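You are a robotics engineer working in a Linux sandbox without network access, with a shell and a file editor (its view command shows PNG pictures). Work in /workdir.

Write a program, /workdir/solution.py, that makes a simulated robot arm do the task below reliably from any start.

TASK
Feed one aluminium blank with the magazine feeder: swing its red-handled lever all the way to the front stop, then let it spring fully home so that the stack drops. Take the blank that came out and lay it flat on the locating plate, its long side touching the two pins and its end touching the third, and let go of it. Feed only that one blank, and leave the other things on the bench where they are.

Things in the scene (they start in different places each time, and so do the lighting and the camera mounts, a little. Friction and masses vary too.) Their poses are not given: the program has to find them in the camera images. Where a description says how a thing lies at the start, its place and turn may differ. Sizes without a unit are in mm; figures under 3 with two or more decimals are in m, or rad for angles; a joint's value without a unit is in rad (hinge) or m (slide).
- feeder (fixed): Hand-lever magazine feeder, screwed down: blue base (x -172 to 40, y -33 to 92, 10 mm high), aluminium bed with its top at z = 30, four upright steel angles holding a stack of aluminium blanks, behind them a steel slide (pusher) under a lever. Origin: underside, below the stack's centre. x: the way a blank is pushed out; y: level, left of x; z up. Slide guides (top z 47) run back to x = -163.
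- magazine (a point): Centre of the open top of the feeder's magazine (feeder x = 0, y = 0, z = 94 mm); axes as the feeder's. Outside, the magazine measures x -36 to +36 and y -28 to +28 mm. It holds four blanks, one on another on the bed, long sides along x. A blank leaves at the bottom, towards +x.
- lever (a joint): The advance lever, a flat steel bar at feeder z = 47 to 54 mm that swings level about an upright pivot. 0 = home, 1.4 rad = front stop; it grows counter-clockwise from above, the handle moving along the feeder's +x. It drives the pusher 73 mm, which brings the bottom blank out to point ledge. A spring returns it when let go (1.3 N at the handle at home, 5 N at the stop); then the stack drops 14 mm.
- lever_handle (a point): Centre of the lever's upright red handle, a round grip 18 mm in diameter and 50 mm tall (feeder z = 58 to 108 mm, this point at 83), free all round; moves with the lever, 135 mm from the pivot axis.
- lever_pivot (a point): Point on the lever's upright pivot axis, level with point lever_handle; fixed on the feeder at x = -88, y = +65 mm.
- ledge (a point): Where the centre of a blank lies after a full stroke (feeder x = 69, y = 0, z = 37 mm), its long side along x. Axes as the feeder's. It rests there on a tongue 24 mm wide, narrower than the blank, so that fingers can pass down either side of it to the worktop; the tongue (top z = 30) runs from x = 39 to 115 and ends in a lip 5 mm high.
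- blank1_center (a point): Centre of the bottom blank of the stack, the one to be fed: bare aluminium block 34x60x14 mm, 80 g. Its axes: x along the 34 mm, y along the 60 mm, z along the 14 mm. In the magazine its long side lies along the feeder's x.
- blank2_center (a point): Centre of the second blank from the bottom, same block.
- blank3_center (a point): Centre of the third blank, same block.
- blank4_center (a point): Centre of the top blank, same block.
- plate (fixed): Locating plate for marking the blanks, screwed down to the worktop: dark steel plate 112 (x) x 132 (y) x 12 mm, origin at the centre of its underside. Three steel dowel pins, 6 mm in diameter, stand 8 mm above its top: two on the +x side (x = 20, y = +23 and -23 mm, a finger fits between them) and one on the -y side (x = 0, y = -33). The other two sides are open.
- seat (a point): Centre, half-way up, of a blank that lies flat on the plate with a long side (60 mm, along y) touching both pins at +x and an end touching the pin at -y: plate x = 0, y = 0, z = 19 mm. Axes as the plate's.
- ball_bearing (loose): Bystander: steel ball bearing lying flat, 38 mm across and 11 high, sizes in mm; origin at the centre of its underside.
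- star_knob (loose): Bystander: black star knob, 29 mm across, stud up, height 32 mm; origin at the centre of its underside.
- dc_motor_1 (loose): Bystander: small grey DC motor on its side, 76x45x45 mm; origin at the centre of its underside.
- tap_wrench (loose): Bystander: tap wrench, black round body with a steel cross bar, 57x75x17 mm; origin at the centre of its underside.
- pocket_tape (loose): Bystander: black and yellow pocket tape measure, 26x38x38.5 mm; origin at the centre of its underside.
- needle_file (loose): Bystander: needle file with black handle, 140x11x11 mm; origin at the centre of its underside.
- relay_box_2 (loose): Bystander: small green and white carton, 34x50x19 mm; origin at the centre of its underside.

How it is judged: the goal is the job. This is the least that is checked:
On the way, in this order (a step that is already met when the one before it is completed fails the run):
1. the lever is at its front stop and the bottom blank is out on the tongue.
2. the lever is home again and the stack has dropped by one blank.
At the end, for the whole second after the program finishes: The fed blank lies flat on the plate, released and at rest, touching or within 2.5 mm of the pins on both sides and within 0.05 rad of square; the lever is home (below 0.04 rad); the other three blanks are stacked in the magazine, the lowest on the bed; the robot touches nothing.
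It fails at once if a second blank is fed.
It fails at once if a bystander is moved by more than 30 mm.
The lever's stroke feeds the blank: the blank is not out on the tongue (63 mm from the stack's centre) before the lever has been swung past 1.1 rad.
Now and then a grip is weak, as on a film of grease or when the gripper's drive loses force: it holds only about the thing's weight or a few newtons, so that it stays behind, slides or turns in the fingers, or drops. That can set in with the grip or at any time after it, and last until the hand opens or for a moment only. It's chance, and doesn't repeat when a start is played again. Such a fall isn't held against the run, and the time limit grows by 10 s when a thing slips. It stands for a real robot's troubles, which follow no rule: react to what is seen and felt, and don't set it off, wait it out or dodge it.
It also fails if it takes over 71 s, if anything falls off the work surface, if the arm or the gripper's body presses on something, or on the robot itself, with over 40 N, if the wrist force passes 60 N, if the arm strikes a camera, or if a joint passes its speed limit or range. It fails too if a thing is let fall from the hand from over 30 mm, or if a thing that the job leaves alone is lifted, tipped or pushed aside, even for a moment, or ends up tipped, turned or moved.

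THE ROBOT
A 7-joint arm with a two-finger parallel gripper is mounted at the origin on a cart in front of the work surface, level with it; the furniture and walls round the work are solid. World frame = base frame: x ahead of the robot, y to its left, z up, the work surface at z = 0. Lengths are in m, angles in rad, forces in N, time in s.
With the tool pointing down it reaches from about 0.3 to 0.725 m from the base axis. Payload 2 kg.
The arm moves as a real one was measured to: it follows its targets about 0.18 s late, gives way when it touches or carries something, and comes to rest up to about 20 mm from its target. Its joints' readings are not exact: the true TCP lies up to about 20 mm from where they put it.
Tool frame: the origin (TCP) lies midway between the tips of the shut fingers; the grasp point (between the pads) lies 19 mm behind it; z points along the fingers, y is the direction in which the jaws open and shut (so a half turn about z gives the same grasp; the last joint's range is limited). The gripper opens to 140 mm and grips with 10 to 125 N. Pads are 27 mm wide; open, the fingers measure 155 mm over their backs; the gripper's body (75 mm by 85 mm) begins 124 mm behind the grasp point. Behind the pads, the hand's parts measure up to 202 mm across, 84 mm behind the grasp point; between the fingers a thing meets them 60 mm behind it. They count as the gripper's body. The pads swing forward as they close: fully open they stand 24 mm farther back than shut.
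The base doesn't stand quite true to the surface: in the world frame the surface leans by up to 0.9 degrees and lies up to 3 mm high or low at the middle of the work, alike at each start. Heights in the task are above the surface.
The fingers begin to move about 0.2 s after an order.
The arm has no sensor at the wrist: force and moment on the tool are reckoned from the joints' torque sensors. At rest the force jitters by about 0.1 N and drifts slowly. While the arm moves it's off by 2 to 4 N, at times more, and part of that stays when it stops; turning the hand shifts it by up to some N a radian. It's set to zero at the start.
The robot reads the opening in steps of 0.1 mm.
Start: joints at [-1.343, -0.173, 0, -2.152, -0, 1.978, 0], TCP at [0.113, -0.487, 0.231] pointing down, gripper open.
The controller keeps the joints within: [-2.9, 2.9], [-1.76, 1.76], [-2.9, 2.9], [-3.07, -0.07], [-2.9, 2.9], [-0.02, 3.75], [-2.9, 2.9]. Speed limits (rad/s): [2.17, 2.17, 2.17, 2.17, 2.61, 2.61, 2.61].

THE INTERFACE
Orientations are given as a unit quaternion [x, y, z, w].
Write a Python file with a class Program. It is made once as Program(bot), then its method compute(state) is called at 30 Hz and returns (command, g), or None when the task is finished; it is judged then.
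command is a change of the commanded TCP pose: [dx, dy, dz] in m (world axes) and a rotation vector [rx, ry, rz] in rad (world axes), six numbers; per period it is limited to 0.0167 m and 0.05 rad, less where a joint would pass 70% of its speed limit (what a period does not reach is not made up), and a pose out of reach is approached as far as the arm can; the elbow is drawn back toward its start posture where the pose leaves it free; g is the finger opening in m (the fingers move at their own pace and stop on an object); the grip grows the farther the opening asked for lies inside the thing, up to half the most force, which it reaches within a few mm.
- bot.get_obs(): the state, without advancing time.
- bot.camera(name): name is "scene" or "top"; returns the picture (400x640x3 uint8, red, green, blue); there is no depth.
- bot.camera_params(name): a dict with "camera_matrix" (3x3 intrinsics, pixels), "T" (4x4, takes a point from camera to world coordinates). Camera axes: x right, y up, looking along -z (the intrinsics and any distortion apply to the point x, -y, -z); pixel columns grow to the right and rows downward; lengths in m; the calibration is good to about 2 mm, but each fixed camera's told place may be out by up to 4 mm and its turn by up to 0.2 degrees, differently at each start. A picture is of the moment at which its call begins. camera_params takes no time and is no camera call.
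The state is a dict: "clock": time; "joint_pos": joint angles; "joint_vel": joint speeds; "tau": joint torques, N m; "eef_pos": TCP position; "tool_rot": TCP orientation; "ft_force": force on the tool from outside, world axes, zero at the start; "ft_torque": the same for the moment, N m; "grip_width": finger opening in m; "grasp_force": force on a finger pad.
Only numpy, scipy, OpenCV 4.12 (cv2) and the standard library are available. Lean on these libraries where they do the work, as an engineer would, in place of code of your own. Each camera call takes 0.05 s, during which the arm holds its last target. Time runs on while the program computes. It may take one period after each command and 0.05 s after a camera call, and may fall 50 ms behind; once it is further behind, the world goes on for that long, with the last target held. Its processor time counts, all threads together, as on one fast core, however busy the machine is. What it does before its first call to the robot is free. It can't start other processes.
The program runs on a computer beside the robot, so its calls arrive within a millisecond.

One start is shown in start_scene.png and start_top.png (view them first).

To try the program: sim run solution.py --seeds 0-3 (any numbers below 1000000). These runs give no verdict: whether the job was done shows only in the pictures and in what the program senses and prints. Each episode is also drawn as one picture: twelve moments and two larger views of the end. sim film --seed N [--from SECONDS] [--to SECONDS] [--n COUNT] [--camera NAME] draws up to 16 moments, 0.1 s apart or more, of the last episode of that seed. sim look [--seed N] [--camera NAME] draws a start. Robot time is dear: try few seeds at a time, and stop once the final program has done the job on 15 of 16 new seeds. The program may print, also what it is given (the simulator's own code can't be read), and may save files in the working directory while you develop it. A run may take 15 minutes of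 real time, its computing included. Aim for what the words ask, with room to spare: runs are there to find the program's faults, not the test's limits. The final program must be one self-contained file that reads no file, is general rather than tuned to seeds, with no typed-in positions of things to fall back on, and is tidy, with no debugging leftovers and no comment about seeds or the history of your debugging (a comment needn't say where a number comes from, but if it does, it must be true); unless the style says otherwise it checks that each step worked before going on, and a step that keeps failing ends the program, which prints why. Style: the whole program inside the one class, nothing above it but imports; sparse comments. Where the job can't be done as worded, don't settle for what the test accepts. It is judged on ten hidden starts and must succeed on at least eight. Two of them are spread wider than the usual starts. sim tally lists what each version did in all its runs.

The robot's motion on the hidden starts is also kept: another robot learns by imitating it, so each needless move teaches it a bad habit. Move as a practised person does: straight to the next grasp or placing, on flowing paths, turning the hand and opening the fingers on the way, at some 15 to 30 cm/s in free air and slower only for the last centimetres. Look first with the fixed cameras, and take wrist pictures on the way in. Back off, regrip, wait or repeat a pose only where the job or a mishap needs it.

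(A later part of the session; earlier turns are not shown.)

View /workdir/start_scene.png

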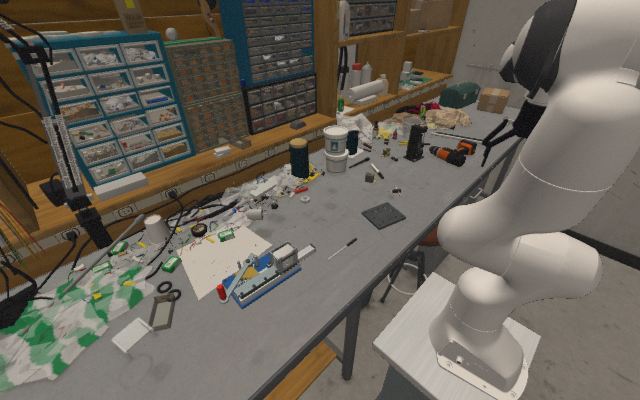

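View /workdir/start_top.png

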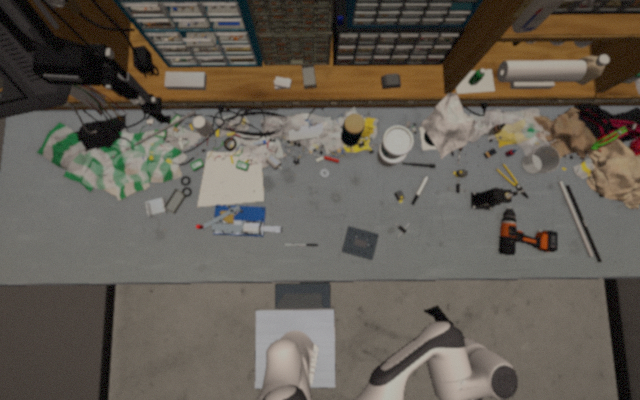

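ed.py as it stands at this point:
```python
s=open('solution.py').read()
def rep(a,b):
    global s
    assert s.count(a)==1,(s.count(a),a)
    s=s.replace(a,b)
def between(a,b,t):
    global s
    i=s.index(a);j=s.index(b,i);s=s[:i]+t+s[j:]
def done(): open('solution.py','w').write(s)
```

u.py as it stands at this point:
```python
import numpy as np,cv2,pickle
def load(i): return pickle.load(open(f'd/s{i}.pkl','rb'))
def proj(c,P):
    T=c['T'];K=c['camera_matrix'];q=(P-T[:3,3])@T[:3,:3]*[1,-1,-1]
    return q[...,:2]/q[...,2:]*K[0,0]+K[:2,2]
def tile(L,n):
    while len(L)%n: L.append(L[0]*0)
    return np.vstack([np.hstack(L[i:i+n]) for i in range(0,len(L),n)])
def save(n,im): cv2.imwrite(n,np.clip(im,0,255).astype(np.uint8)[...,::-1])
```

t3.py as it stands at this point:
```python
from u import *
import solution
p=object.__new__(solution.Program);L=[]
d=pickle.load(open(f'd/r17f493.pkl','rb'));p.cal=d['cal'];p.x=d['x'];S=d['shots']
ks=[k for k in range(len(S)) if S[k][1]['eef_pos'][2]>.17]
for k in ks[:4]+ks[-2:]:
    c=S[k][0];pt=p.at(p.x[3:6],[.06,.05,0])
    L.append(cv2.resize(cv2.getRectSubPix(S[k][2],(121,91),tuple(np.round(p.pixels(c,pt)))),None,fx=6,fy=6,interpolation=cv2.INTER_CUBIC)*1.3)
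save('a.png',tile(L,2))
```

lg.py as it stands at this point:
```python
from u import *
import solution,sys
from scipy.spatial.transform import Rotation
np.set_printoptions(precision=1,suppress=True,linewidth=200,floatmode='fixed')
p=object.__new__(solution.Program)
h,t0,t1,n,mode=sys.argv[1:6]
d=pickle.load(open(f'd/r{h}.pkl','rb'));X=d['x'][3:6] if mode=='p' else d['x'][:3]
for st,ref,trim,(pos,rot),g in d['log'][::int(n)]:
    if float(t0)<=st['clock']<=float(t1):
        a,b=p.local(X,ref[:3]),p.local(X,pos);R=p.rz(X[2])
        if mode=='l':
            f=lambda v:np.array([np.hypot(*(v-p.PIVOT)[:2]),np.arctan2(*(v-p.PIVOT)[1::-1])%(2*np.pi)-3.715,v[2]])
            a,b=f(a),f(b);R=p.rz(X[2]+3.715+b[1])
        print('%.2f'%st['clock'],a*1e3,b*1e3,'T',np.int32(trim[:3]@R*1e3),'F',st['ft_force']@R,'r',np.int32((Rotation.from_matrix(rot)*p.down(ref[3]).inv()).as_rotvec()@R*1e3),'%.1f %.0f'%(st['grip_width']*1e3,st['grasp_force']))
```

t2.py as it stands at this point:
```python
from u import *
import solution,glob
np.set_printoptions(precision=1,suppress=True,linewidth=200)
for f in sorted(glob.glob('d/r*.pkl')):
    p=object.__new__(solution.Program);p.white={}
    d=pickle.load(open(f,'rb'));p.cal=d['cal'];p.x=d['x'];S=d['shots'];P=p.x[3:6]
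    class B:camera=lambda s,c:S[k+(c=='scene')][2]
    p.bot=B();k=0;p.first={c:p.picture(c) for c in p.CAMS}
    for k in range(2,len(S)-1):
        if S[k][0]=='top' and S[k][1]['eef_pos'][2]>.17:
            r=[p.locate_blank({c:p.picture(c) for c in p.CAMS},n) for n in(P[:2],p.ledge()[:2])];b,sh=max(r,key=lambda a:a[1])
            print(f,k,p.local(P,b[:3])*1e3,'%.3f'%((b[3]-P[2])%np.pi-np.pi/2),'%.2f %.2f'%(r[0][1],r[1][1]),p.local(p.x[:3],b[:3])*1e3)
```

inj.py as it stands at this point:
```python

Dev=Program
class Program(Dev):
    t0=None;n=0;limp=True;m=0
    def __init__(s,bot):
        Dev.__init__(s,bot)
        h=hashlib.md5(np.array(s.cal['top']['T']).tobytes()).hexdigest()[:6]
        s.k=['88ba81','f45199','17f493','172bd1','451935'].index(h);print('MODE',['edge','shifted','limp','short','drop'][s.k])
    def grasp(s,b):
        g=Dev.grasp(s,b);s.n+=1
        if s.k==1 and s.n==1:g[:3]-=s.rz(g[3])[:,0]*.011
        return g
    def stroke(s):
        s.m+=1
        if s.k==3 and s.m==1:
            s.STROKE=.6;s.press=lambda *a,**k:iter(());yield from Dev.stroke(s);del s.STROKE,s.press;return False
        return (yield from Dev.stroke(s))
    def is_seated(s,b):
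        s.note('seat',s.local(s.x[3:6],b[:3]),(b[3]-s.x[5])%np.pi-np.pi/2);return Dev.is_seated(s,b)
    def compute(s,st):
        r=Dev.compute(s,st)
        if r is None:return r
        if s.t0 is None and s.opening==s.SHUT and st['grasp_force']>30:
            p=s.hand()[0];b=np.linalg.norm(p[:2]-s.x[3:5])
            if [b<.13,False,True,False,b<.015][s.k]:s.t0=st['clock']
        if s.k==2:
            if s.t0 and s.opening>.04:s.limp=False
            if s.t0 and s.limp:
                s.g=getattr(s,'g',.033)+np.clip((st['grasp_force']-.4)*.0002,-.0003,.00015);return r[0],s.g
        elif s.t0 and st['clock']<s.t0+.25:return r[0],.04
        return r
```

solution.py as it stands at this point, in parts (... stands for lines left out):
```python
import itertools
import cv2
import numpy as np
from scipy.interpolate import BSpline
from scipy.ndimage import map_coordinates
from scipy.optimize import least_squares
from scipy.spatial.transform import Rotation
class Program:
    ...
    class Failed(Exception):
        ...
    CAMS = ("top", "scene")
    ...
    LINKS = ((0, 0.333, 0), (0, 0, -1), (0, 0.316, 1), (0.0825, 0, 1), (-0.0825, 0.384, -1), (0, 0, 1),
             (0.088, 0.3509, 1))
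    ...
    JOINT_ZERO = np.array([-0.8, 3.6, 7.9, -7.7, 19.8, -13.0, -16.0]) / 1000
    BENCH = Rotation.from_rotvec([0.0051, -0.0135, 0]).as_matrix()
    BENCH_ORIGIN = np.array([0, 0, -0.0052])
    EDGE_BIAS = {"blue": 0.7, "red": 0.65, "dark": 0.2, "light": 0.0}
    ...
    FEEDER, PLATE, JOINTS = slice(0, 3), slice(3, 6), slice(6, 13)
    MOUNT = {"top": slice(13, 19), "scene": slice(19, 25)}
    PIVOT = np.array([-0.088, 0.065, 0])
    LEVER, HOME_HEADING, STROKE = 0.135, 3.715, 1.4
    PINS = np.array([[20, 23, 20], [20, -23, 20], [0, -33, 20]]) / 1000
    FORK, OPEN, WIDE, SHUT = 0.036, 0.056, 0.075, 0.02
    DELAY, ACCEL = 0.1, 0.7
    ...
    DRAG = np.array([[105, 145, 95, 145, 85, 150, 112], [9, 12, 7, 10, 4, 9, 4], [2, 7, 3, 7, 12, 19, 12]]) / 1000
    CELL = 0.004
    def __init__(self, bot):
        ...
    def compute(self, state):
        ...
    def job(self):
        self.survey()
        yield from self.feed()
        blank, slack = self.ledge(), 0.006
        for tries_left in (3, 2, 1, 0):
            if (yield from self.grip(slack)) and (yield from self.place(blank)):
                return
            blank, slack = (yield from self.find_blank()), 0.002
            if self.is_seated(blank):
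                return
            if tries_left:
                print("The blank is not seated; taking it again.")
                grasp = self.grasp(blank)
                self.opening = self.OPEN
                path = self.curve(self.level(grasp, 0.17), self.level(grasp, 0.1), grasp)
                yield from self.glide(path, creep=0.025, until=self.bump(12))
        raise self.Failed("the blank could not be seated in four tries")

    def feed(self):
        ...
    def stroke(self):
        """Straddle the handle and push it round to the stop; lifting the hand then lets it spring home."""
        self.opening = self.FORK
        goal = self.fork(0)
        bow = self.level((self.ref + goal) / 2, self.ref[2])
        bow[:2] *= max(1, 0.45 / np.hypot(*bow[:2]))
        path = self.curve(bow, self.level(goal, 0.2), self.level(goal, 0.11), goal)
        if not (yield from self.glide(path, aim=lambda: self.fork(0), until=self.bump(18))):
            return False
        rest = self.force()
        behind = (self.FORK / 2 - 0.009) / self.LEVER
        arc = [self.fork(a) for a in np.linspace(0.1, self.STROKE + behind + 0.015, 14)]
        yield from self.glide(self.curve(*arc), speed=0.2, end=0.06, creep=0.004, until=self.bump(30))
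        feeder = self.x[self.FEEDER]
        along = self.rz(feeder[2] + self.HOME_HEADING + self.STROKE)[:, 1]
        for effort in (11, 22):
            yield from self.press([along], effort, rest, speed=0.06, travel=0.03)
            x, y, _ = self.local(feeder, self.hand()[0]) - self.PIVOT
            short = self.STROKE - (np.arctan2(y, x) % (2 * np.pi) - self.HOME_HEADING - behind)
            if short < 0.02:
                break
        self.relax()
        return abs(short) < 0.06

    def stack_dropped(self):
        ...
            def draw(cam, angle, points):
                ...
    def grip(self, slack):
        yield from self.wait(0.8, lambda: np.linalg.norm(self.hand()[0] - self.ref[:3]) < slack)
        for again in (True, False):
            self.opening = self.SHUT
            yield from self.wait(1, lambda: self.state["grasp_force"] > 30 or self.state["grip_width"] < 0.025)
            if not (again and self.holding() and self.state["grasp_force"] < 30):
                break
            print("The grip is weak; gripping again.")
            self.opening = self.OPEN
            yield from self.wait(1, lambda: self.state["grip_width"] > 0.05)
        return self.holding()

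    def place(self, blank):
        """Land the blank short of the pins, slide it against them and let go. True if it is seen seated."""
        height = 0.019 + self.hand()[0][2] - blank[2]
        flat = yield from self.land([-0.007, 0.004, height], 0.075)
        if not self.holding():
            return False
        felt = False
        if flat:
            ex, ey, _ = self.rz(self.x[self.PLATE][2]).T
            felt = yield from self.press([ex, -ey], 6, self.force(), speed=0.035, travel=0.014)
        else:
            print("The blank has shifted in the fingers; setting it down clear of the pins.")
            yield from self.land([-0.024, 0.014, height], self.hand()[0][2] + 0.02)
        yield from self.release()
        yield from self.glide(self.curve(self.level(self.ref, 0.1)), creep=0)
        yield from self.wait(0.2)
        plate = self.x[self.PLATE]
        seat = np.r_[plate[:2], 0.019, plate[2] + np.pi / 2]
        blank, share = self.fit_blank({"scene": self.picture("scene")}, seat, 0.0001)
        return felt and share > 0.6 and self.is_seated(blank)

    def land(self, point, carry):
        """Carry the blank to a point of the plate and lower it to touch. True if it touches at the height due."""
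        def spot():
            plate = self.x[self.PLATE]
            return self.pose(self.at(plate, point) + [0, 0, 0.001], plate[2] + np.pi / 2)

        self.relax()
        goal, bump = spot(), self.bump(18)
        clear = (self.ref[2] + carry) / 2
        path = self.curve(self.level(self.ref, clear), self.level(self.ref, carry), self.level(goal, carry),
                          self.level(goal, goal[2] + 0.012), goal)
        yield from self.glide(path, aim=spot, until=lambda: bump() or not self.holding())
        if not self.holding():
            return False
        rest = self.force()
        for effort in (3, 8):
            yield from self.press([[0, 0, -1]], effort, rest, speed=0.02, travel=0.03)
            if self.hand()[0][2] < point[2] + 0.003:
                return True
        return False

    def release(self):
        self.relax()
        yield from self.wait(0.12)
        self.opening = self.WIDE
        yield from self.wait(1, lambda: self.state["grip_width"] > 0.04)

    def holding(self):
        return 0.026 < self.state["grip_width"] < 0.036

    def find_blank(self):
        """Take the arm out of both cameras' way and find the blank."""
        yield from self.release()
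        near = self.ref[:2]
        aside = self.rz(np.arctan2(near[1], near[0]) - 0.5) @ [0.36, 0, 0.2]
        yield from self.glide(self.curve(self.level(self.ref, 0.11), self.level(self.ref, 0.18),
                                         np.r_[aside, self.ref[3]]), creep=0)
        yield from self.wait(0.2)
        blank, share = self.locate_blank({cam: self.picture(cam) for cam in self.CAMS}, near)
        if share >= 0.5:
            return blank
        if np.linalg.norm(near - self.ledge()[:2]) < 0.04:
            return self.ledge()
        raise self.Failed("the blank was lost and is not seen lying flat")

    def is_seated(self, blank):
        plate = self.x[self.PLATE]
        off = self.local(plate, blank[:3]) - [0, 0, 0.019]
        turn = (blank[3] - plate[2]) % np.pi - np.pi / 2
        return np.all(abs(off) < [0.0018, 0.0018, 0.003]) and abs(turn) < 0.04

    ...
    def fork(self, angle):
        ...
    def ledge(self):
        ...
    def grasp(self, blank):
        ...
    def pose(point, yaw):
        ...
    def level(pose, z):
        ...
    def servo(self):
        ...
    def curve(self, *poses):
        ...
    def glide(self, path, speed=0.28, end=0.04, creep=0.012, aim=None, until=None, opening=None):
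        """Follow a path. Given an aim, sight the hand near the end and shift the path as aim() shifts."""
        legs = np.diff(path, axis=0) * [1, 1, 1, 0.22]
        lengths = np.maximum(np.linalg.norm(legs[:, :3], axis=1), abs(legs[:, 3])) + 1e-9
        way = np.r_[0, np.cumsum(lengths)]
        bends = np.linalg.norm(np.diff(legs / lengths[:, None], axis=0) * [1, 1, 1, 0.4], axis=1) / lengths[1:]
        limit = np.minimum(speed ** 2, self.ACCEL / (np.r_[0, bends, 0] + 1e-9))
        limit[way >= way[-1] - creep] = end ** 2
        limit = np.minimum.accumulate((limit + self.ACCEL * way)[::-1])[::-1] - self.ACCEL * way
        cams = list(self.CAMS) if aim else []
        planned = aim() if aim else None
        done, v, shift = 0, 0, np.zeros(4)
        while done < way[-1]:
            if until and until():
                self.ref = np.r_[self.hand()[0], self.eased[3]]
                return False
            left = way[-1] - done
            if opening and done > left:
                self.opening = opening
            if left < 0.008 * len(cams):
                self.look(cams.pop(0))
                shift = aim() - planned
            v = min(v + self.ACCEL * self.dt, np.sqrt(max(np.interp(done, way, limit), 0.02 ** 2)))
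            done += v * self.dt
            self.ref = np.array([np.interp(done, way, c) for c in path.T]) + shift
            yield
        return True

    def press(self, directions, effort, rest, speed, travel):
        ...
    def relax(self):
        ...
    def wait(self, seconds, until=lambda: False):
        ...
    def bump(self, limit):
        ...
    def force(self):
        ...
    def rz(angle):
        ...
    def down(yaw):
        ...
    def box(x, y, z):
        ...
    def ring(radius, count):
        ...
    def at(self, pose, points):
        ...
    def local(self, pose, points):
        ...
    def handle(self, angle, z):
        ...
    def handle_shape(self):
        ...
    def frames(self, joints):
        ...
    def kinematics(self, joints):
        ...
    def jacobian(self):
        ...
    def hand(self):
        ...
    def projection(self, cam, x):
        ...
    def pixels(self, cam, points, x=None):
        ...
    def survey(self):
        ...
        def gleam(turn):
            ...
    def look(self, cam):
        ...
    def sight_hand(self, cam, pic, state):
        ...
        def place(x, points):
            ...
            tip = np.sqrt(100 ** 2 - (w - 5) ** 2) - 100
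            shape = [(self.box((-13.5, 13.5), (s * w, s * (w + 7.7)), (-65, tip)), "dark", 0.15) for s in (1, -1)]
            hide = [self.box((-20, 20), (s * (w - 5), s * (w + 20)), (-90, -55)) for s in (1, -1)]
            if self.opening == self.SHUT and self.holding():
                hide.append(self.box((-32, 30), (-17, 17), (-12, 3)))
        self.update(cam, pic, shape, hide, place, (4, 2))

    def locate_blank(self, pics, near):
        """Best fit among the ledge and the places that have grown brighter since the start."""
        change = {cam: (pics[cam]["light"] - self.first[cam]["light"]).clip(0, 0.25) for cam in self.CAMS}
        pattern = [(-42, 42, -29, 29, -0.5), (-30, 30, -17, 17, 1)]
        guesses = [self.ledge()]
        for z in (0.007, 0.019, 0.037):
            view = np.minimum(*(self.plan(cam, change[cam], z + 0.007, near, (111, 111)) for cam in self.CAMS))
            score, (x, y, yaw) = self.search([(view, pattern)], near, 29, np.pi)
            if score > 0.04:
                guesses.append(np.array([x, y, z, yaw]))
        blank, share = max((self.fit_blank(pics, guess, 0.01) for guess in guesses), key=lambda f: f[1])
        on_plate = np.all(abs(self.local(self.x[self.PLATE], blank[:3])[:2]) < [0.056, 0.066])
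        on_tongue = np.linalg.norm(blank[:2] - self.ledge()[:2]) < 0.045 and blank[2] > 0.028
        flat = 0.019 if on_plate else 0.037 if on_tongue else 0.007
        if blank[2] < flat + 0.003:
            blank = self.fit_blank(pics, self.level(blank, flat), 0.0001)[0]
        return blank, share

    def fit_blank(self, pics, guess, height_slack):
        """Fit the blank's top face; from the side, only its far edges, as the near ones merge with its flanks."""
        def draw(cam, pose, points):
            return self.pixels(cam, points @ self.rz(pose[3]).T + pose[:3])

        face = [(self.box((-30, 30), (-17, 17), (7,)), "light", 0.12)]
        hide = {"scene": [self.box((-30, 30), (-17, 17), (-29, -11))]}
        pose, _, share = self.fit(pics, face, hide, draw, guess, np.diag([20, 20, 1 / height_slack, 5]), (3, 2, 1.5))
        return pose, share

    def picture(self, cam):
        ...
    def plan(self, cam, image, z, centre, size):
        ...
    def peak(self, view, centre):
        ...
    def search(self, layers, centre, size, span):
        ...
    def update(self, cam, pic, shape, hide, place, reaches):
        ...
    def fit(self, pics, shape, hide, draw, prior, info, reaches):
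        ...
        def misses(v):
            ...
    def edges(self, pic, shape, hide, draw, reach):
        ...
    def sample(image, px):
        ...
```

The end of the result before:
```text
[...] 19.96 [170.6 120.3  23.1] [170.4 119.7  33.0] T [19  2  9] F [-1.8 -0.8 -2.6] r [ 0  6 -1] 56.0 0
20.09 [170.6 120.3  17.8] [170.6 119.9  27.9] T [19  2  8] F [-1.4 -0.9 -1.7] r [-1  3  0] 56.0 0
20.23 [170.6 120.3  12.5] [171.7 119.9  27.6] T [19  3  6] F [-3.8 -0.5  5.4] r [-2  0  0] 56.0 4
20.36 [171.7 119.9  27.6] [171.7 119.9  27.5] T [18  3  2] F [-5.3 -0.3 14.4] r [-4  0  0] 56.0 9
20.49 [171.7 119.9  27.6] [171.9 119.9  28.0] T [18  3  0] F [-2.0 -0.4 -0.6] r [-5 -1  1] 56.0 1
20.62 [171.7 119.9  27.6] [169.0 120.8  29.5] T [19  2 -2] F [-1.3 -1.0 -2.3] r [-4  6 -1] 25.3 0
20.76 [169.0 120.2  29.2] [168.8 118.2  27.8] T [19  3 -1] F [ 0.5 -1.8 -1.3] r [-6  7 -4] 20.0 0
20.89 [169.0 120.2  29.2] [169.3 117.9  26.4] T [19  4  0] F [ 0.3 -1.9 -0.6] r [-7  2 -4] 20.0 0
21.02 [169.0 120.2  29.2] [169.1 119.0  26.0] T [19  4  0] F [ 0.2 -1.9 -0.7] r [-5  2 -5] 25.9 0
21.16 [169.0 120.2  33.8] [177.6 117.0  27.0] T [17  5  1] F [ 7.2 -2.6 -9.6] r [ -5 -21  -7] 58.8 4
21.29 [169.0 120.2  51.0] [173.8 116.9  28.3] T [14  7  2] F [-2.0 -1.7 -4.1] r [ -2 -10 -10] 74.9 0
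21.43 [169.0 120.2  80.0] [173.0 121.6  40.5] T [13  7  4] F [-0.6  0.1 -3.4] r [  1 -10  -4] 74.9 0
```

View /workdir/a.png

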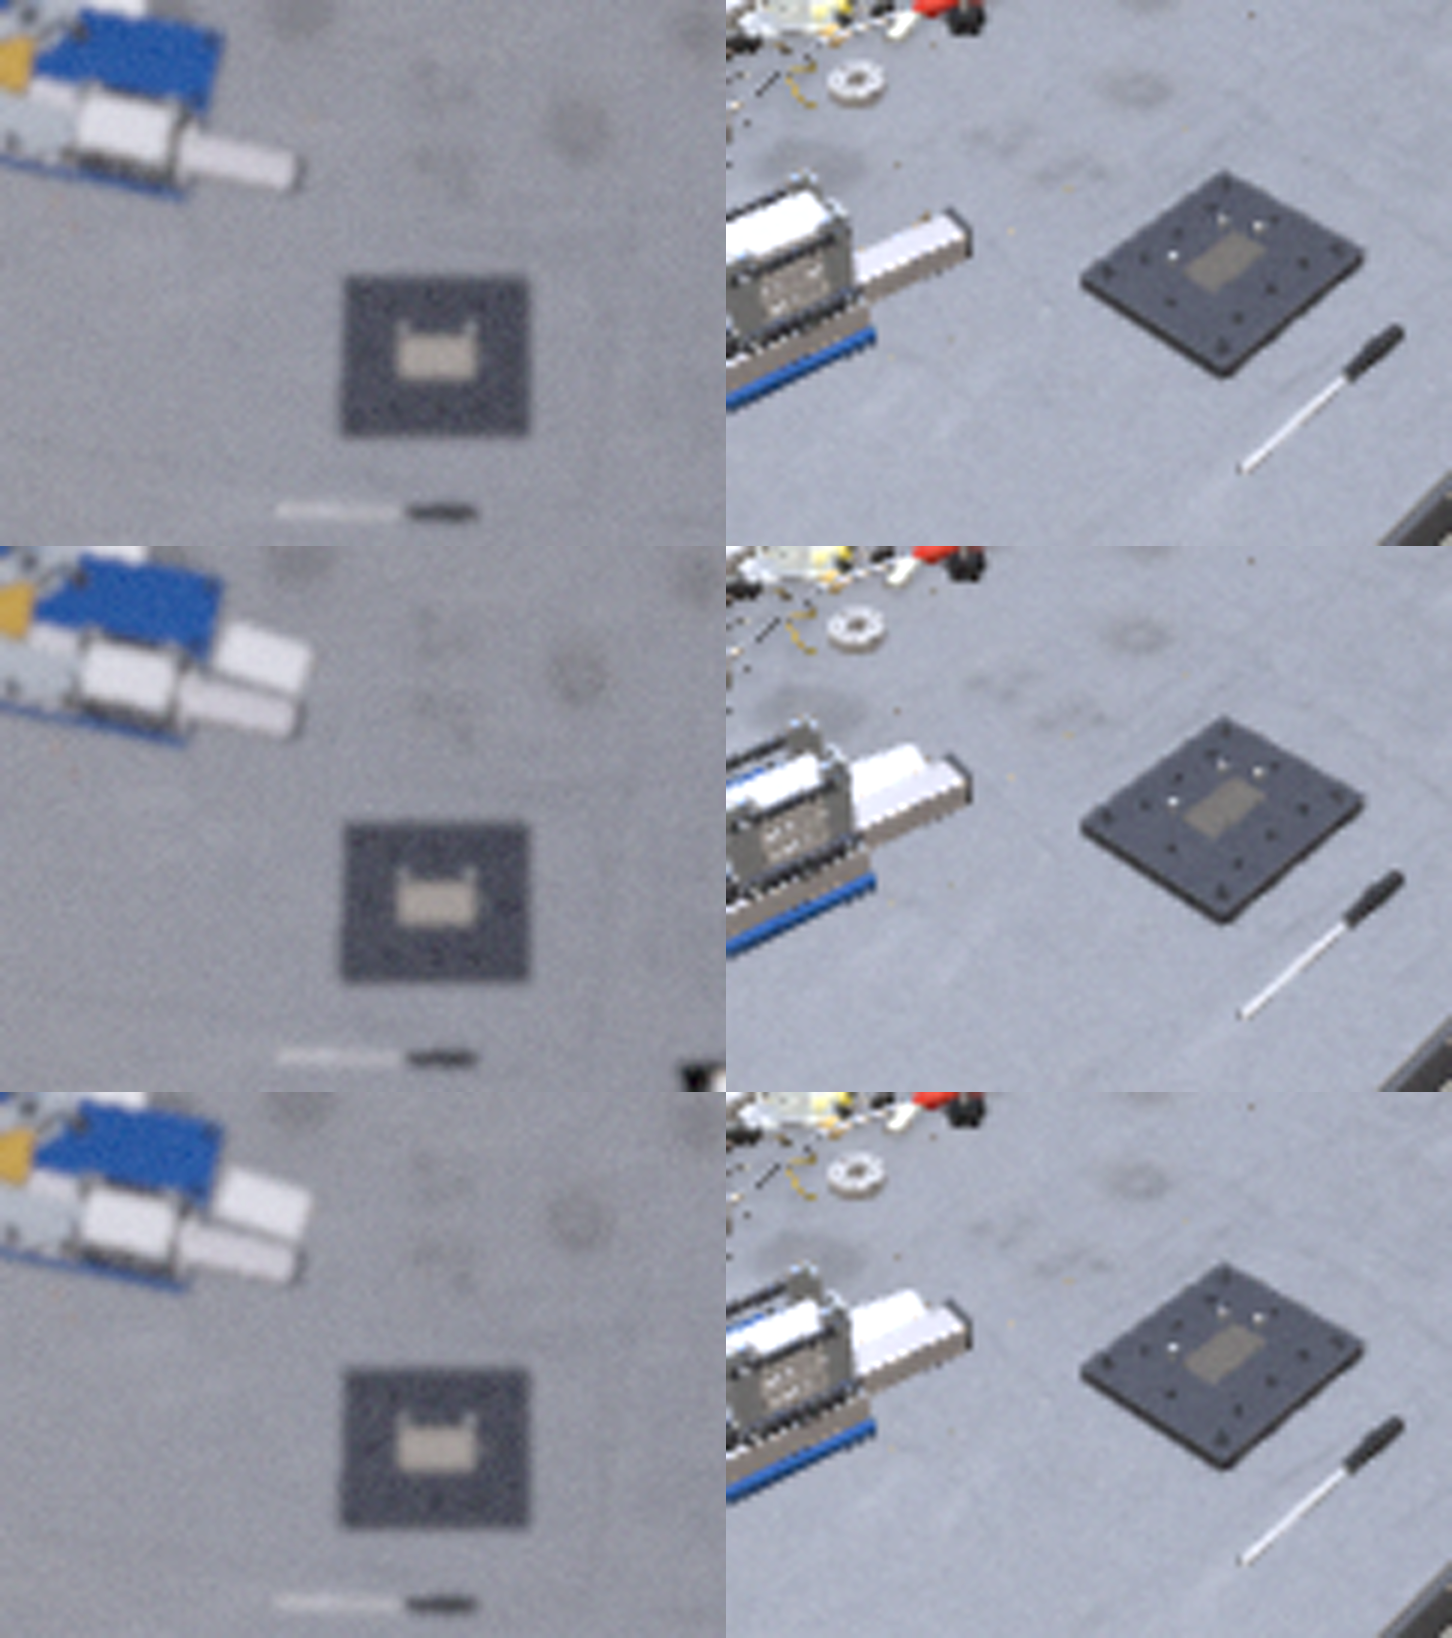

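```bash
cd /workdir; python3 - <<'E'
from ed import *
between('''        blank, slack = self.ledge()''','''    def feed''','''        if (yield from self.grip(0.006)) and (yield from self.place(self.ledge())):
            return
        for _ in range(5):
            blank = yield from self.find_blank()
            if self.is_seated(blank):
                return
            move = self.room_for_fingers(blank)
            if move.any():
                print("The blank lies too near something; sliding it clear.")
                yield from self.slide(blank, move)
                continue
            print("The blank is not seated; taking it again.")
            yield from self.come_down(self.grasp(blank), self.OPEN)
            if (yield from self.grip(0.002)) and (yield from self.place(blank)):
                return
        raise self.Failed("the blank could not be seated in five more tries")

''')
rep('''        return self.holding()

    def place''','''        return self.holding() and self.state["grip_width"] < 0.036

    def place''')
rep('''return 0.026 < self.state["grip_width"] < 0.036''','''return self.state["grip_width"] > 0.026''')
rep('''        yield from self.release()
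        yield from self.glide''','''        yield from self.release(self.WIDE)
        yield from self.glide''')
rep("def release(self)","def release(self, opening)")
rep("self.opening = self.WIDE","self.opening = opening")
rep('''        yield from self.release()
        near''','''        self.relax()
        if self.opening == self.SHUT:
            yield from self.release(self.OPEN)
        near''')
rep('''    def is_seated''','''    def come_down(self, goal, opening):
        self.opening = opening
        path = self.curve(self.level(goal, 0.17), self.level(goal, 0.1), goal)
        yield from self.glide(path, creep=0.025, until=self.bump(12))

    def room_for_fingers(self, blank):
        """The shortest slide that leaves bare bench on both sides of a fallen blank; zero if it has room."""
        def blocked(points):
            x, y, _ = self.local(self.x[self.FEEDER], points).T
            feeder = (x < 0.116) & (abs(y) < 0.013) | (x < 0.04) & (abs(y - 0.03) < 0.063)
            return np.sum(feeder | (abs(self.sample(self.first["top"]["light"], self.pixels("top", points)) - 1) > 0.2))

        def cost(move):
            return blocked(fingers + move) + sum(blocked(body + k * move) for k in (0.3, 0.6, 1))

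        if blank[2] > 0.011:
            return np.zeros(3)
        body, fingers = (self.box(along, across, (0,)) @ self.rz(blank[3]).T + blank[:3] for along, across in (
            (range(-24, 25, 8), range(-12, 13, 6)), (range(-15, 16, 5), (-39, -34, -29, -24, 24, 29, 34, 39))))
        moves = [np.zeros(3), *np.vstack([self.ring(length, 12) for length in (0.03, 0.045, 0.06)])]
        return min(moves, key=lambda move: cost(move) + 40 * np.linalg.norm(move))

    def slide(self, blank, move):
        """Draw the blank over the bench under the tips of the shut fingers."""
        yield from self.come_down(self.pose(blank[:3] + [0, 0, 0.008], blank[3]), 0)
        yield from self.press([[0, 0, -1]], 6, self.force(), speed=0.02, travel=0.015)
        yield from self.glide(self.curve(self.ref + np.r_[1.15 * move, 0]), speed=0.05, until=self.bump(20))
        yield from self.wait(0.4)

    def is_seated''')
done()
E
sed -i "s/s.k=\['88ba81'.*index(h);/s.k=2;/" inj.py
cat solution.py dev_tail.py inj.py > devi.py; sim run devi.py --seeds 7-10
```

```text
seed 7: ran (30.08 s, 0.27 s of it while the program computed)
  peaks (forces smoothed over 0.04 s; joint_speed as a share of its limit): {'wrist_N': 13.57, 'joint_speed': 0.49}
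  printed:
    MODE limp
    17.30 seat [0.0595 0.3269 0.037 ] 0.254 F [ 0.4 -0.9  1. ] g 74.9 0
    The blank is not seated; taking it again.
    26.63 seat [-0.0001 -0.0007  0.019 ] -0.014 F [ 1.5 -1.6 -0.2] g 74.9 0
    END 26.6
    TRUTH top [0.8 0.  5.3] 0.93
    TRUTH scene [ -0.1  -0.6 -13.9] 1.0
    The blank is seated.
    88ba81 [ 0.6075  0.0655 -1.6833  0.4344 -0.2849 -0.3614] [ 0.2 -0.4  0.   0.1  0.1  0.   0. ]
seed 8: ran (21.29 s, 0.26 s of it while the program computed)
  peaks (forces smoothed over 0.04 s; joint_speed as a share of its limit): {'wrist_N': 14.03, 'joint_speed': 0.5}
  printed:
    MODE limp
    FAIL the blank was lost and is not seen lying flat
    END 18.7
    TRUTH top [  -2.2   -2.8 -108.1] 0.21
    TRUTH scene [ 3.4  1.9 47. ] 0.31
    The blank is seated.
    f45199 [ 0.4394  0.1271 -1.4605  0.5758 -0.366  -0.1735] [-0.1  0.  -0.   0.3  0.1  0.   0. ]
seed 9: ran (20.1 s, 0.23 s of it while the program computed)
  peaks (forces smoothed over 0.04 s; joint_speed as a share of its limit): {'wrist_N': 14.24, 'joint_speed': 0.48}
  printed:
    MODE limp
    FAIL the blank was lost and is not seen lying flat
    END 17.1
    TRUTH top [ 0.5  0.  13.1] 0.32
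    TRUTH scene [ 3.9  0.4 60.7] 0.36
    The blank is seated.
    17f493 [ 0.5965  0.1316 -1.7721  0.4495 -0.0774  0.0064] [ 0.2 -0.3 -0.   0.1  0.1  0.   0. ]
seed 10: ran (32.23 s, 0.25 s of it while the program computed)
  peaks (forces smoothed over 0.04 s; joint_speed as a share of its limit): {'wrist_N': 12.9, 'joint_speed': 0.48}
  printed:
    MODE limp
    18.05 seat [0.1242 0.2626 0.037 ] -0.367 F [-1.2 -1.1  0.3] g 74.9 0
    The blank is not seated; taking it again.
    27.12 seat [-0.0005  0.0006  0.019 ] -0.043 F [-1.7 -0.6 -1.1] g 74.9 0
    29.53 seat [-0.0003 -0.      0.019 ] -0.022 F [-1.2  0.5 -0.2] g 74.9 0
    END 29.5
    TRUTH top [  0.1  -0.6 -12.8] 1.0
    TRUTH scene [ -0.4   0.7 -45.6] 1.0
    The blank is seated.
    172bd1 [ 0.6061  0.076  -1.7168  0.5836 -0.2807  0.3724] [-0.4 -0.  -0.2  0.1  0.5  0.1  0. ]
seed 7 drawn, picture: /workdir/pics/film_42_7.png
seed 8 drawn, picture: /workdir/pics/film_42_8.png
seed 9 drawn, picture: /workdir/pics/film_42_9.png
seed 10 drawn, picture: /workdir/pics/film_42_10.png
4 run
```

```bash
cd /workdir; cat > t3.py <<'E'
from u import *
import solution
p=object.__new__(solution.Program);L=[]
for h in('f45199','17f493'):
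  d=pickle.load(open(f'd/r{h}.pkl','rb'));p.cal=d['cal'];p.x=d['x'];S=d['shots']
  for k in(-4,-3):
    c=S[k][0];pt=p.ledge()[:3]
    L.append(cv2.resize(cv2.getRectSubPix(S[k][2],(81,61),tuple(np.round(p.pixels(c,pt)))),None,fx=8,fy=8,interpolation=cv2.INTER_CUBIC)*1.2)
save('a.png',tile(L,2))
E
python3 t3.py
```

View /workdir/a.png

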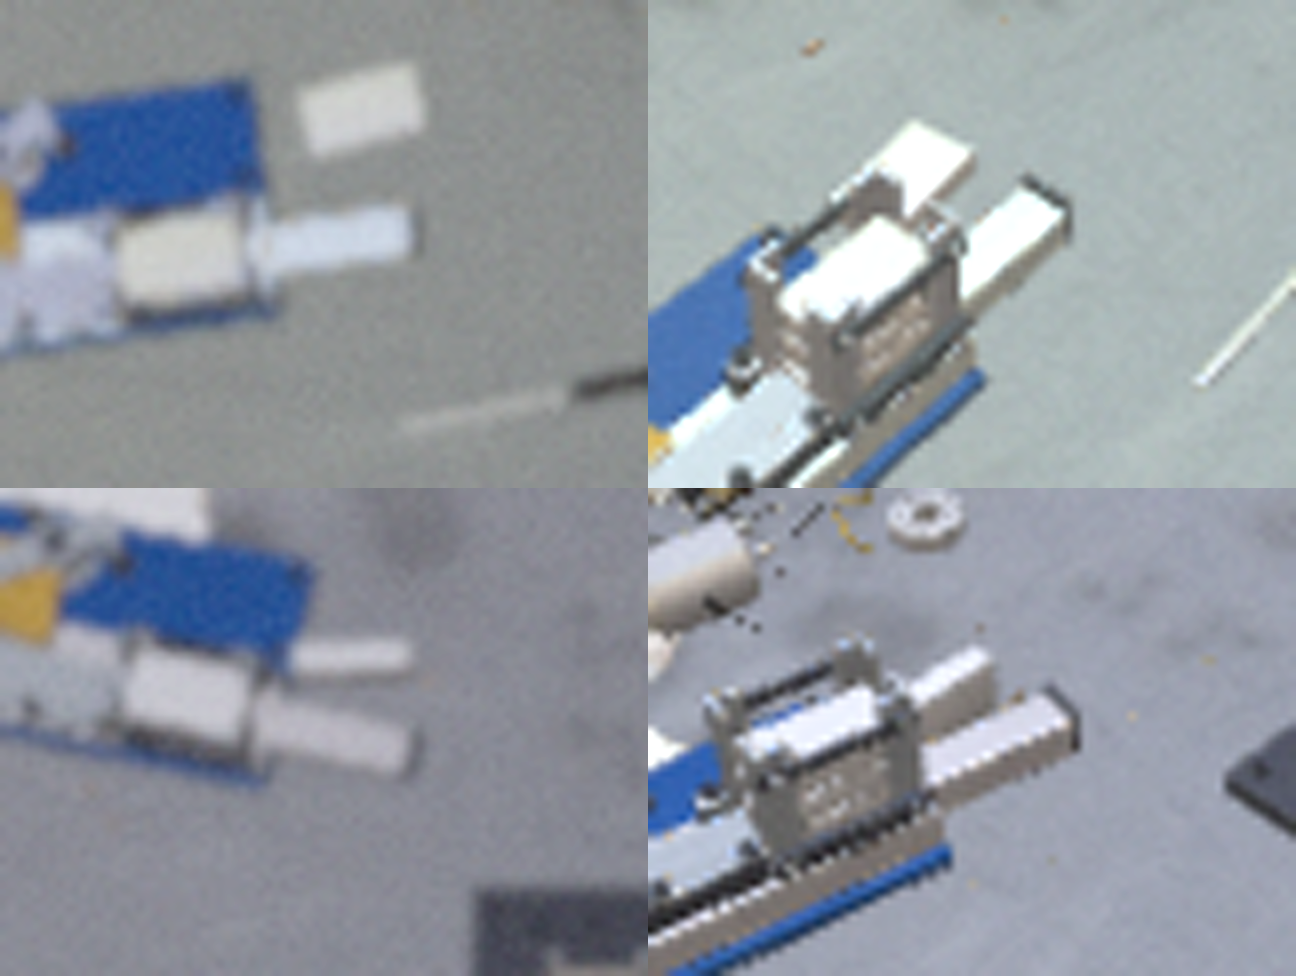

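```bash
cd /workdir; python3 - <<'E'
from ed import *
rep("height], 0.075)","height], 0.063)")
between('''    def locate_blank''','''        on_plate =''','''    def locate_blank(self, pics):
        """Pose, share matched and whether on edge: the best fit where the scene has brightened, or on the ledge."""
        change = {cam: (pics[cam]["light"] - self.first[cam]["light"]).clip(0, 0.25) for cam in self.CAMS}
        ends = np.array([self.ledge()[:2], self.x[self.PLATE][:2]])
        middle, size = ends.mean(0), tuple(np.int32(np.ptp(ends, axis=0) / self.CELL) + 75)
        fits = [(*self.fit_blank(pics, self.ledge(), 0.01), False)]
        for z, half in ((0.007, 17), (0.019, 17), (0.037, 17), (0.027, 7)):
            view = np.minimum(*(self.plan(cam, change[cam], z + 0.007, middle, size) for cam in self.CAMS))
            pattern = [(-42, 42, -half - 12, half + 12, -0.5), (-30, 30, -half, half, 1)]
            score, (x, y, yaw) = self.search([(view, pattern)], middle, 29, np.pi)
            if score > 0.04:
                fits.append((*self.fit_blank(pics, np.array([x, y, z, yaw]), 0.01, half), half == 7))
        blank, share, on_edge = max(fits, key=lambda f: f[1] - 0.12 * f[2])
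''')
rep('''0.0001)[0]
        return blank, share
''','''0.0001)[0]
        return blank, share, on_edge
''')
rep("def fit_blank(self, pics, guess, height_slack)","def fit_blank(self, pics, guess, height_slack, half=17)")
rep("(-17, 17), (7,))","(-half, half), (7,))");rep("(-17, 17), (-29, -11))","(-half, half), (-29, -11))")
rep("Fit the blank's top face; from the side, only its far edges, as the near ones merge with its flanks.","Fit the top face, 7 mm above the pose. Seen from the side, its near edges merge with the flanks.")
rep("blank, share = self.locate_blank({cam: self.picture(cam) for cam in self.CAMS}, near)","blank, share, on_edge = self.locate_blank({cam: self.picture(cam) for cam in self.CAMS})")
rep("            return blank\n","            return blank, on_edge\n");rep("            return self.ledge()\n","            return self.ledge(), False\n")
rep("and is not seen lying flat","and cannot be seen")
rep("blank = yield from self.find_blank()","blank, on_edge = yield from self.find_blank()")
rep("self.room_for_fingers(blank)","self.clearing_move(blank, on_edge)")
rep("def room_for_fingers(self, blank)","def clearing_move(self, blank, on_edge)")
rep("The shortest slide that leaves bare bench on both sides of a fallen blank; zero if it has room.","The slide, if any, that leaves a fallen blank flat with bare bench on both sides.")
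rep("The blank lies too near something; sliding it clear.","The blank is on edge or too near something; drawing it clear.")
rep("if blank[2] > 0.011:","if blank[2] > 0.011 and not on_edge:")
rep('''        return min(moves''','''        if on_edge:
            moves = [self.rz(blank[3]) @ [0, side, 0] for side in (0.035, -0.035)]
        return min(moves''')
rep("if self.is_seated(blank):","if not on_edge and self.is_seated(blank, 0.04):")
rep("and self.is_seated(blank)\n","and self.is_seated(blank, 0.05)\n")
rep("def is_seated(self, blank)","def is_seated(self, blank, most_turn)");rep("abs(turn) < 0.04","abs(turn) < most_turn")
done()
t=open('t2.py').read().replace("r=[p.locate_blank({c:p.picture(c) for c in p.CAMS},n) for n in(P[:2],p.ledge()[:2])];b,sh=max(r,key=lambda a:a[1])","b,sh,e=p.locate_blank({c:p.picture(c) for c in p.CAMS})").replace("'%.2f %.2f'%(r[0][1],r[1][1])","'%.2f'%sh,e,p.clearing_move(b,e)@p.rz(p.x[2])*1e3")
open('t2.py','w').write(t)
E
python3 t2.py; cat solution.py dev_tail.py inj.py | sed 's/height\], 0.063)/height], 0.075)/' > devi.py; sim run devi.py --seeds 8-9
```

```text
d/r12d5af.pkl 8 [ 0.5 -0.5 19. ] -0.003 0.98 False [0. 0. 0.] [369.7  -8.1  19. ]
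d/r172bd1.pkl 8 [124.3 262.6  37. ] -0.367 0.65 False [0. 0. 0.] [66.4  7.4 37. ]
d/r172bd1.pkl 13 [-0.3  0.  19. ] -0.022 1.00 False [0. 0. 0.] [356.2  29.4  19. ]
d/r172bd1.pkl 15 [-0.3 -0.1 19. ] -0.030 1.00 False [0. 0. 0.] [356.4  29.4  19. ]
d/r17f493.pkl 8 [175.2 111.1  25.4] 0.009 0.67 True [-7.5 34.2  0. ] [89.3 46.3 25.4]
d/r17f493.pkl 10 [175.1 111.2  25.5] 0.014 0.67 True [-7.7 34.1  0. ] [89.2 46.2 25.5]
d/r451935.pkl 6 [-8.6  0.6 19. ] 0.004 0.97 False [0. 0. 0.] [314.9 182.7  19. ]
d/r451935.pkl 11 [ 0.4 -0.  19. ] 0.007 0.97 False [0. 0. 0.] [314.  191.7  19. ]
d/r4e52ee.pkl 8 [ 0.5  0.3 19. ] -0.004 1.00 False [0. 0. 0.] [356.   18.5  19. ]
d/r4e52ee.pkl 10 [ 0.5  0.3 19. ] -0.004 0.97 False [0. 0. 0.] [356.   18.5  19. ]
d/r699124.pkl 8 [ 0.7 -0.6 19. ] 0.019 1.00 False [0. 0. 0.] [380.8  72.9  19. ]
d/r79cb72.pkl 5 [112.2 487.   37. ] -0.512 0.74 False [0. 0. 0.] [68.   4.6 37. ]
d/r79cb72.pkl 10 [ 0.1 -0.1 19. ] 0.020 1.00 False [0. 0. 0.] [550.8 134.   19. ]
d/r88ba81.pkl 8 [ 59.5 326.9  37. ] 0.254 0.82 False [0. 0. 0.] [65.5  5.6 37. ]
d/r88ba81.pkl 13 [ 0.1 -0.6 19. ] -0.013 0.95 False [0. 0. 0.] [ 368.2 -132.6   19. ]
d/r8ccf31.pkl 8 [ 0.4  0.2 19. ] 0.008 1.00 False [0. 0. 0.] [ 255.  -148.5   19. ]
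d/rc6cd97.pkl 8 [ 0.  -0.9 19. ] -0.000 1.00 False [0. 0. 0.] [327.2 -13.1  19. ]
d/rc82246.pkl 8 [ 0.2 -0.6 19. ] 0.026 0.97 False [0. 0. 0.] [289.7 131.7  19. ]
d/rf45199.pkl 8 [-130.2  390.1    7. ] 0.395 1.00 False [0. 0. 0.] [94.1 65.5  7. ]
d/rf45199.pkl 10 [-130.3  390.1    7. ] 0.399 0.98 False [0. 0. 0.] [94.1 65.5  7. ]
seed 8: ran (21.04 s, 0.24 s of it while the program computed)
  peaks (forces smoothed over 0.04 s; joint_speed as a share of its limit): {'wrist_N': 13.05, 'joint_speed': 0.5}
  printed:
    MODE limp
    FAIL Traceback (most recent call last):
      File "/workdir/devi.py", line 667, in all
        try: yield from s.job()
             ^^^^^^^^^^^^^^^^^^
      File "/workdir/devi.py", line 81, in job
        if not on_edge and self.is_seated(blank, 0.04):
                           ~~~~~~~~~~~~~~^^^^^^^^^^^^^
    TypeError: Program.is_seated() takes 2 positional arguments but 3 were given
    
    END 18.5
    TRUTH top [ -0.5  -2.6 -60.7] 0.39
    TRUTH scene [4.5 0.3 0.4] 0.23
    The blank is seated.
    f45199 [ 0.4394  0.1271 -1.4606  0.5758 -0.3659 -0.1736] [-0.1 -0.  -0.   0.3  0.1  0.   0. ]
seed 9: ran (19.98 s, 0.25 s of it while the program computed)
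  peaks (forces smoothed over 0.04 s; joint_speed as a share of its limit): {'wrist_N': 14.21, 'joint_speed': 0.48}
  printed:
    MODE limp
    FAIL Traceback (most recent call last):
      File "/workdir/devi.py", line 667, in all
        try: yield from s.job()
             ^^^^^^^^^^^^^^^^^^
      File "/workdir/devi.py", line 81, in job
        if not on_edge and self.is_seated(blank, 0.04):
                           ~~~~~~~~~~~~~~^^^^^^^^^^^^^
    TypeError: Program.is_seated() takes 2 positional arguments but 3 were given
    
    END 16.9
    TRUTH top [ 0.9 -0.  -6.5] 0.32
    TRUTH scene [ 3.5  0.4 67.6] 0.21
    The blank is seated.
    17f493 [ 0.5965  0.1317 -1.7721  0.4496 -0.0773  0.0064] [ 0.2 -0.3 -0.   0.2  0.1  0.1  0. ]
seed 8 drawn, picture: /workdir/pics/film_44_8.png
seed 9 drawn, picture: /workdir/pics/film_44_9.png
2 run
```

```bash
cd /workdir; python3 lg.py 172bd1 24.3 26.6 3 p; sed -i 's/def is_seated(s,b)/def is_seated(s,b,m)/; s/Dev.is_seated(s,b)/Dev.is_seated(s,b,m)/; s/if s.t0 and s.opening>.04:/if s.t0 and (s.opening>.04 or st["clock"]>s.t0+.9):/' inj.py;  cat solution.py dev_tail.py inj.py | sed 's/height\], 0.063)/height], 0.075)/' > devi.py; sim run devi.py --seeds 8-12
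```

```text
24.35 [-7.0  4.0 19.5] [-7.5  6.7 23.7] T [14 -4  7] F [-1.1 -0.4 -1.1] r [11  4  1] 30.1 64
24.45 [-7.0  4.0 18.0] [-6.9  6.1 21.5] T [14 -5  8] F [-0.8 -0.1  0.5] r [9 3 1] 30.1 64
24.55 [-7.0  4.0 18.0] [-5.8  4.8 20.2] T [14 -5  8] F [-0.9 -0.2 -0.3] r [6 0 1] 30.1 64
24.65 [-7.0  4.0 18.0] [-5.5  4.4 18.9] T [13 -5  8] F [-1.0  0.1  0.4] r [5 0 1] 30.1 64
24.75 [-7.0  4.0 18.0] [-5.6  4.5 18.5] T [13 -6  8] F [-0.9  0.2  0.6] r [5 0 1] 30.1 64
24.85 [-7.0  4.0 18.0] [-5.7  4.5 18.4] T [13 -6  8] F [-1.0  0.3  0.8] r [5 0 1] 30.1 64
24.95 [-7.0  4.0 18.0] [-6.0  4.7 17.6] T [12 -6  8] F [-0.9 -0.1  0.7] r [6 1 1] 30.1 64
25.05 [-7.0  4.0 18.0] [-5.8  4.4 16.8] T [12 -6  8] F [-1.0  0.1  3.1] r [5 0 1] 30.1 64
25.15 [-7.0  4.0 18.0] [-5.3  3.8 16.8] T [12 -6  8] F [-1.1  1.1  2.7] r [4 0 1] 30.1 64
25.25 [-7.0  4.0 18.0] [-5.3  3.7 16.8] T [12 -6  8] F [-1.3  1.1  2.6] r [ 3 -1  1] 30.1 64
25.35 [-7.0  4.0 18.0] [-4.5  2.8 16.8] T [12 -6  8] F [-1.7  1.1  2.0] r [ 3 -1  1] 30.1 64
25.45 [-7.0  4.0 18.0] [-2.1  0.2 16.8] T [12 -6  8] F [-1.9  1.5  1.2] r [ 0 -4  1] 30.1 65
25.55 [-7.0  4.0 18.0] [-0.1 -2.8 16.8] T [12 -6  8] F [-4.0  2.9  3.0] r [-1 -4  2] 30.1 64
25.65 [-7.0  4.0 18.0] [-0.0 -3.7 16.9] T [12 -6  8] F [-6.1  4.4  4.3] r [ 0 -1  2] 30.1 65
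25.75 [-7.0  4.0 18.0] [ 0.1 -3.8 16.9] T [12 -6  8] F [-8.1  6.1  5.0] r [6 4 2] 30.1 65
25.85 [ 0.1 -3.8 17.0] [ 0.1 -3.9 17.1] T [12 -6  8] F [-8.8  8.1  6.5] r [12  9  2] 30.1 65
25.95 [ 0.1 -3.8 17.0] [ 0.1 -3.8 17.1] T [12 -6  8] F [-7.5  7.0  6.1] r [14 11  2] 30.1 65
26.05 [ 0.1 -3.8 17.0] [-0.1 -3.6 17.2] T [12 -6  8] F [-4.6  4.1  2.2] r [13 10  2] 30.1 64
26.15 [ 0.1 -3.8 17.0] [-0.1 -3.6 17.2] T [12 -6  8] F [-4.4  4.0  2.4] r [12  9  2] 30.1 64
26.25 [ 0.1 -3.8 19.4] [ 2.7 -7.2 17.1] T [12 -6  8] F [-1.2  0.0 -0.4] r [0 0 2] 52.4 0
26.35 [ 0.1 -3.8 28.7] [ 4.9 -9.3 17.6] T [11 -4  8] F [-0.6  0.0 -1.8] r [-7 -7  2] 74.4 0
26.45 [ 0.1 -3.8 45.1] [  6.2 -10.2  20.8] T [ 9 -2  8] F [-1.2  0.5 -3.0] r [-10 -10   3] 74.9 0
26.55 [ 0.1 -3.8 63.9] [  8.1 -12.1  31.1] T [7 0 8] F [ 0.6 -0.5 -1.5] r [-17 -16   3] 74.9 0
seed 8: ran (26.74 s, 0.24 s of it while the program computed)
  peaks (forces smoothed over 0.04 s; joint_speed as a share of its limit): {'wrist_N': 13.05, 'joint_speed': 0.5}
  printed:
    MODE limp
    13.62 seat [-0.1308  0.4001  0.007 ] 0.614 F [-0.2  2.2  1.2] g 56.0 0
    The blank is not seated; taking it again.
    22.89 seat [ 0.0001 -0.0001  0.019 ] -0.016 F [-0.9  0.5  0.9] g 74.9 0
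    END 22.9
    TRUTH top [ 1.1 -0.6  2.4] 0.96
    TRUTH scene [  0.2  -0.  -15.7] 1.0
    The blank is seated.
    f45199 [ 0.4395  0.127  -1.4606  0.5759 -0.3661 -0.1735] [-0.1 -0.  -0.   0.3  0.1  0.   0. ]
seed 9: ran (26.37 s, 0.24 s of it while the program computed)
  peaks (forces smoothed over 0.04 s; joint_speed as a share of its limit): {'wrist_N': 17.79, 'joint_speed': 0.48}
  printed:
    MODE limp
    13.66 seat [0.2004 0.124  0.007 ] -0.102 F [-1.2 -0.5 -3.2] g 56.0 0
    The blank is not seated; taking it again.
    22.46 seat [ 0.0002 -0.0004  0.019 ] 0.01 F [-0.1 -0.2 -2.3] g 74.9 0
    END 22.5
    TRUTH top [-0.2 -0.1  0.7] 0.96
    TRUTH scene [ 0.2 -0.4  9.2] 1.0
    The blank is seated.
    17f493 [ 0.5965  0.1317 -1.7722  0.4495 -0.0773  0.0063] [ 0.3 -0.3  0.   0.2  0.1  0.   0. ]
seed 10: ran (26.6 s, 0.23 s of it while the program computed)
  peaks (forces smoothed over 0.04 s; joint_speed as a share of its limit): {'wrist_N': 13.85, 'joint_speed': 0.48}
  printed:
    MODE limp
    13.88 seat [0.1208 0.2617 0.037 ] -0.497 F [-0.2 -0.6  0.8] g 56.0 0
    The blank is not seated; taking it again.
    22.65 seat [-0.0001  0.      0.019 ] -0.002 F [ 0.2 -1.1 -0.3] g 74.9 0
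    END 22.6
    TRUTH top [ 0.4 -1.2 -7.8] 1.0
    TRUTH scene [-0.2  0.1 -4.8] 1.0
    The blank is seated.
    172bd1 [ 0.6062  0.0758 -1.7167  0.5837 -0.2808  0.3724] [-0.4 -0.1 -0.2  0.2  0.4  0.2  0. ]
seed 11: ran (25.64 s, 0.24 s of it while the program computed)
  peaks (forces smoothed over 0.04 s; joint_speed as a share of its limit): {'wrist_N': 14.14, 'joint_speed': 0.5}
  printed:
    MODE limp
    13.43 seat [-0.1287  0.272   0.037 ] -0.054 F [-0.1 -0.2  0.2] g 56.0 0
    The blank is not seated; taking it again.
    21.79 seat [-0.0002 -0.0001  0.019 ] -0.024 F [-0.8  0.5  0.1] g 74.9 0
    END 21.8
    TRUTH top [ 0.8 -0.9  6.4] 0.86
    TRUTH scene [ -0.2  -0.2 -25.9] 0.92
    The blank is seated.
    451935 [ 0.4506  0.0007 -1.7624  0.5785 -0.3439 -0.0184] [ 0.1 -0.6  0.3  0.2 -0.1  0.2 -0. ]
seed 12: ran (26.82 s, 0.25 s of it while the program computed)
  peaks (forces smoothed over 0.04 s; joint_speed as a share of its limit): {'wrist_N': 14.54, 'joint_speed': 0.48}
  printed:
    MODE limp
    14.00 seat [0.1781 0.1111 0.007 ] 0.443 F [-1.7  0.1  1.7] g 56.0 0
    The blank is not seated; taking it again.
    22.73 seat [ 0.0002 -0.0001  0.019 ] -0.013 F [-1.9 -1.  -0.9] g 74.9 0
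    END 22.7
    TRUTH top [ 0.8  0.1 -5.3] 0.96
    TRUTH scene [  0.2  -0.1 -13. ] 1.0
    The blank is seated.
    50815d [ 0.5835  0.1821 -1.7035  0.5011 -0.0676  0.3062] [-0.3  0.  -0.1  0.   0.6  0.4  0. ]
seed 8 drawn, picture: /workdir/pics/film_49_8.png
seed 9 drawn, picture: /workdir/pics/film_49_9.png
seed 10 drawn, picture: /workdir/pics/film_49_10.png
seed 11 drawn, picture: /workdir/pics/film_49_11.png
seed 12 drawn, picture: /workdir/pics/film_49_12.png
5 run
```

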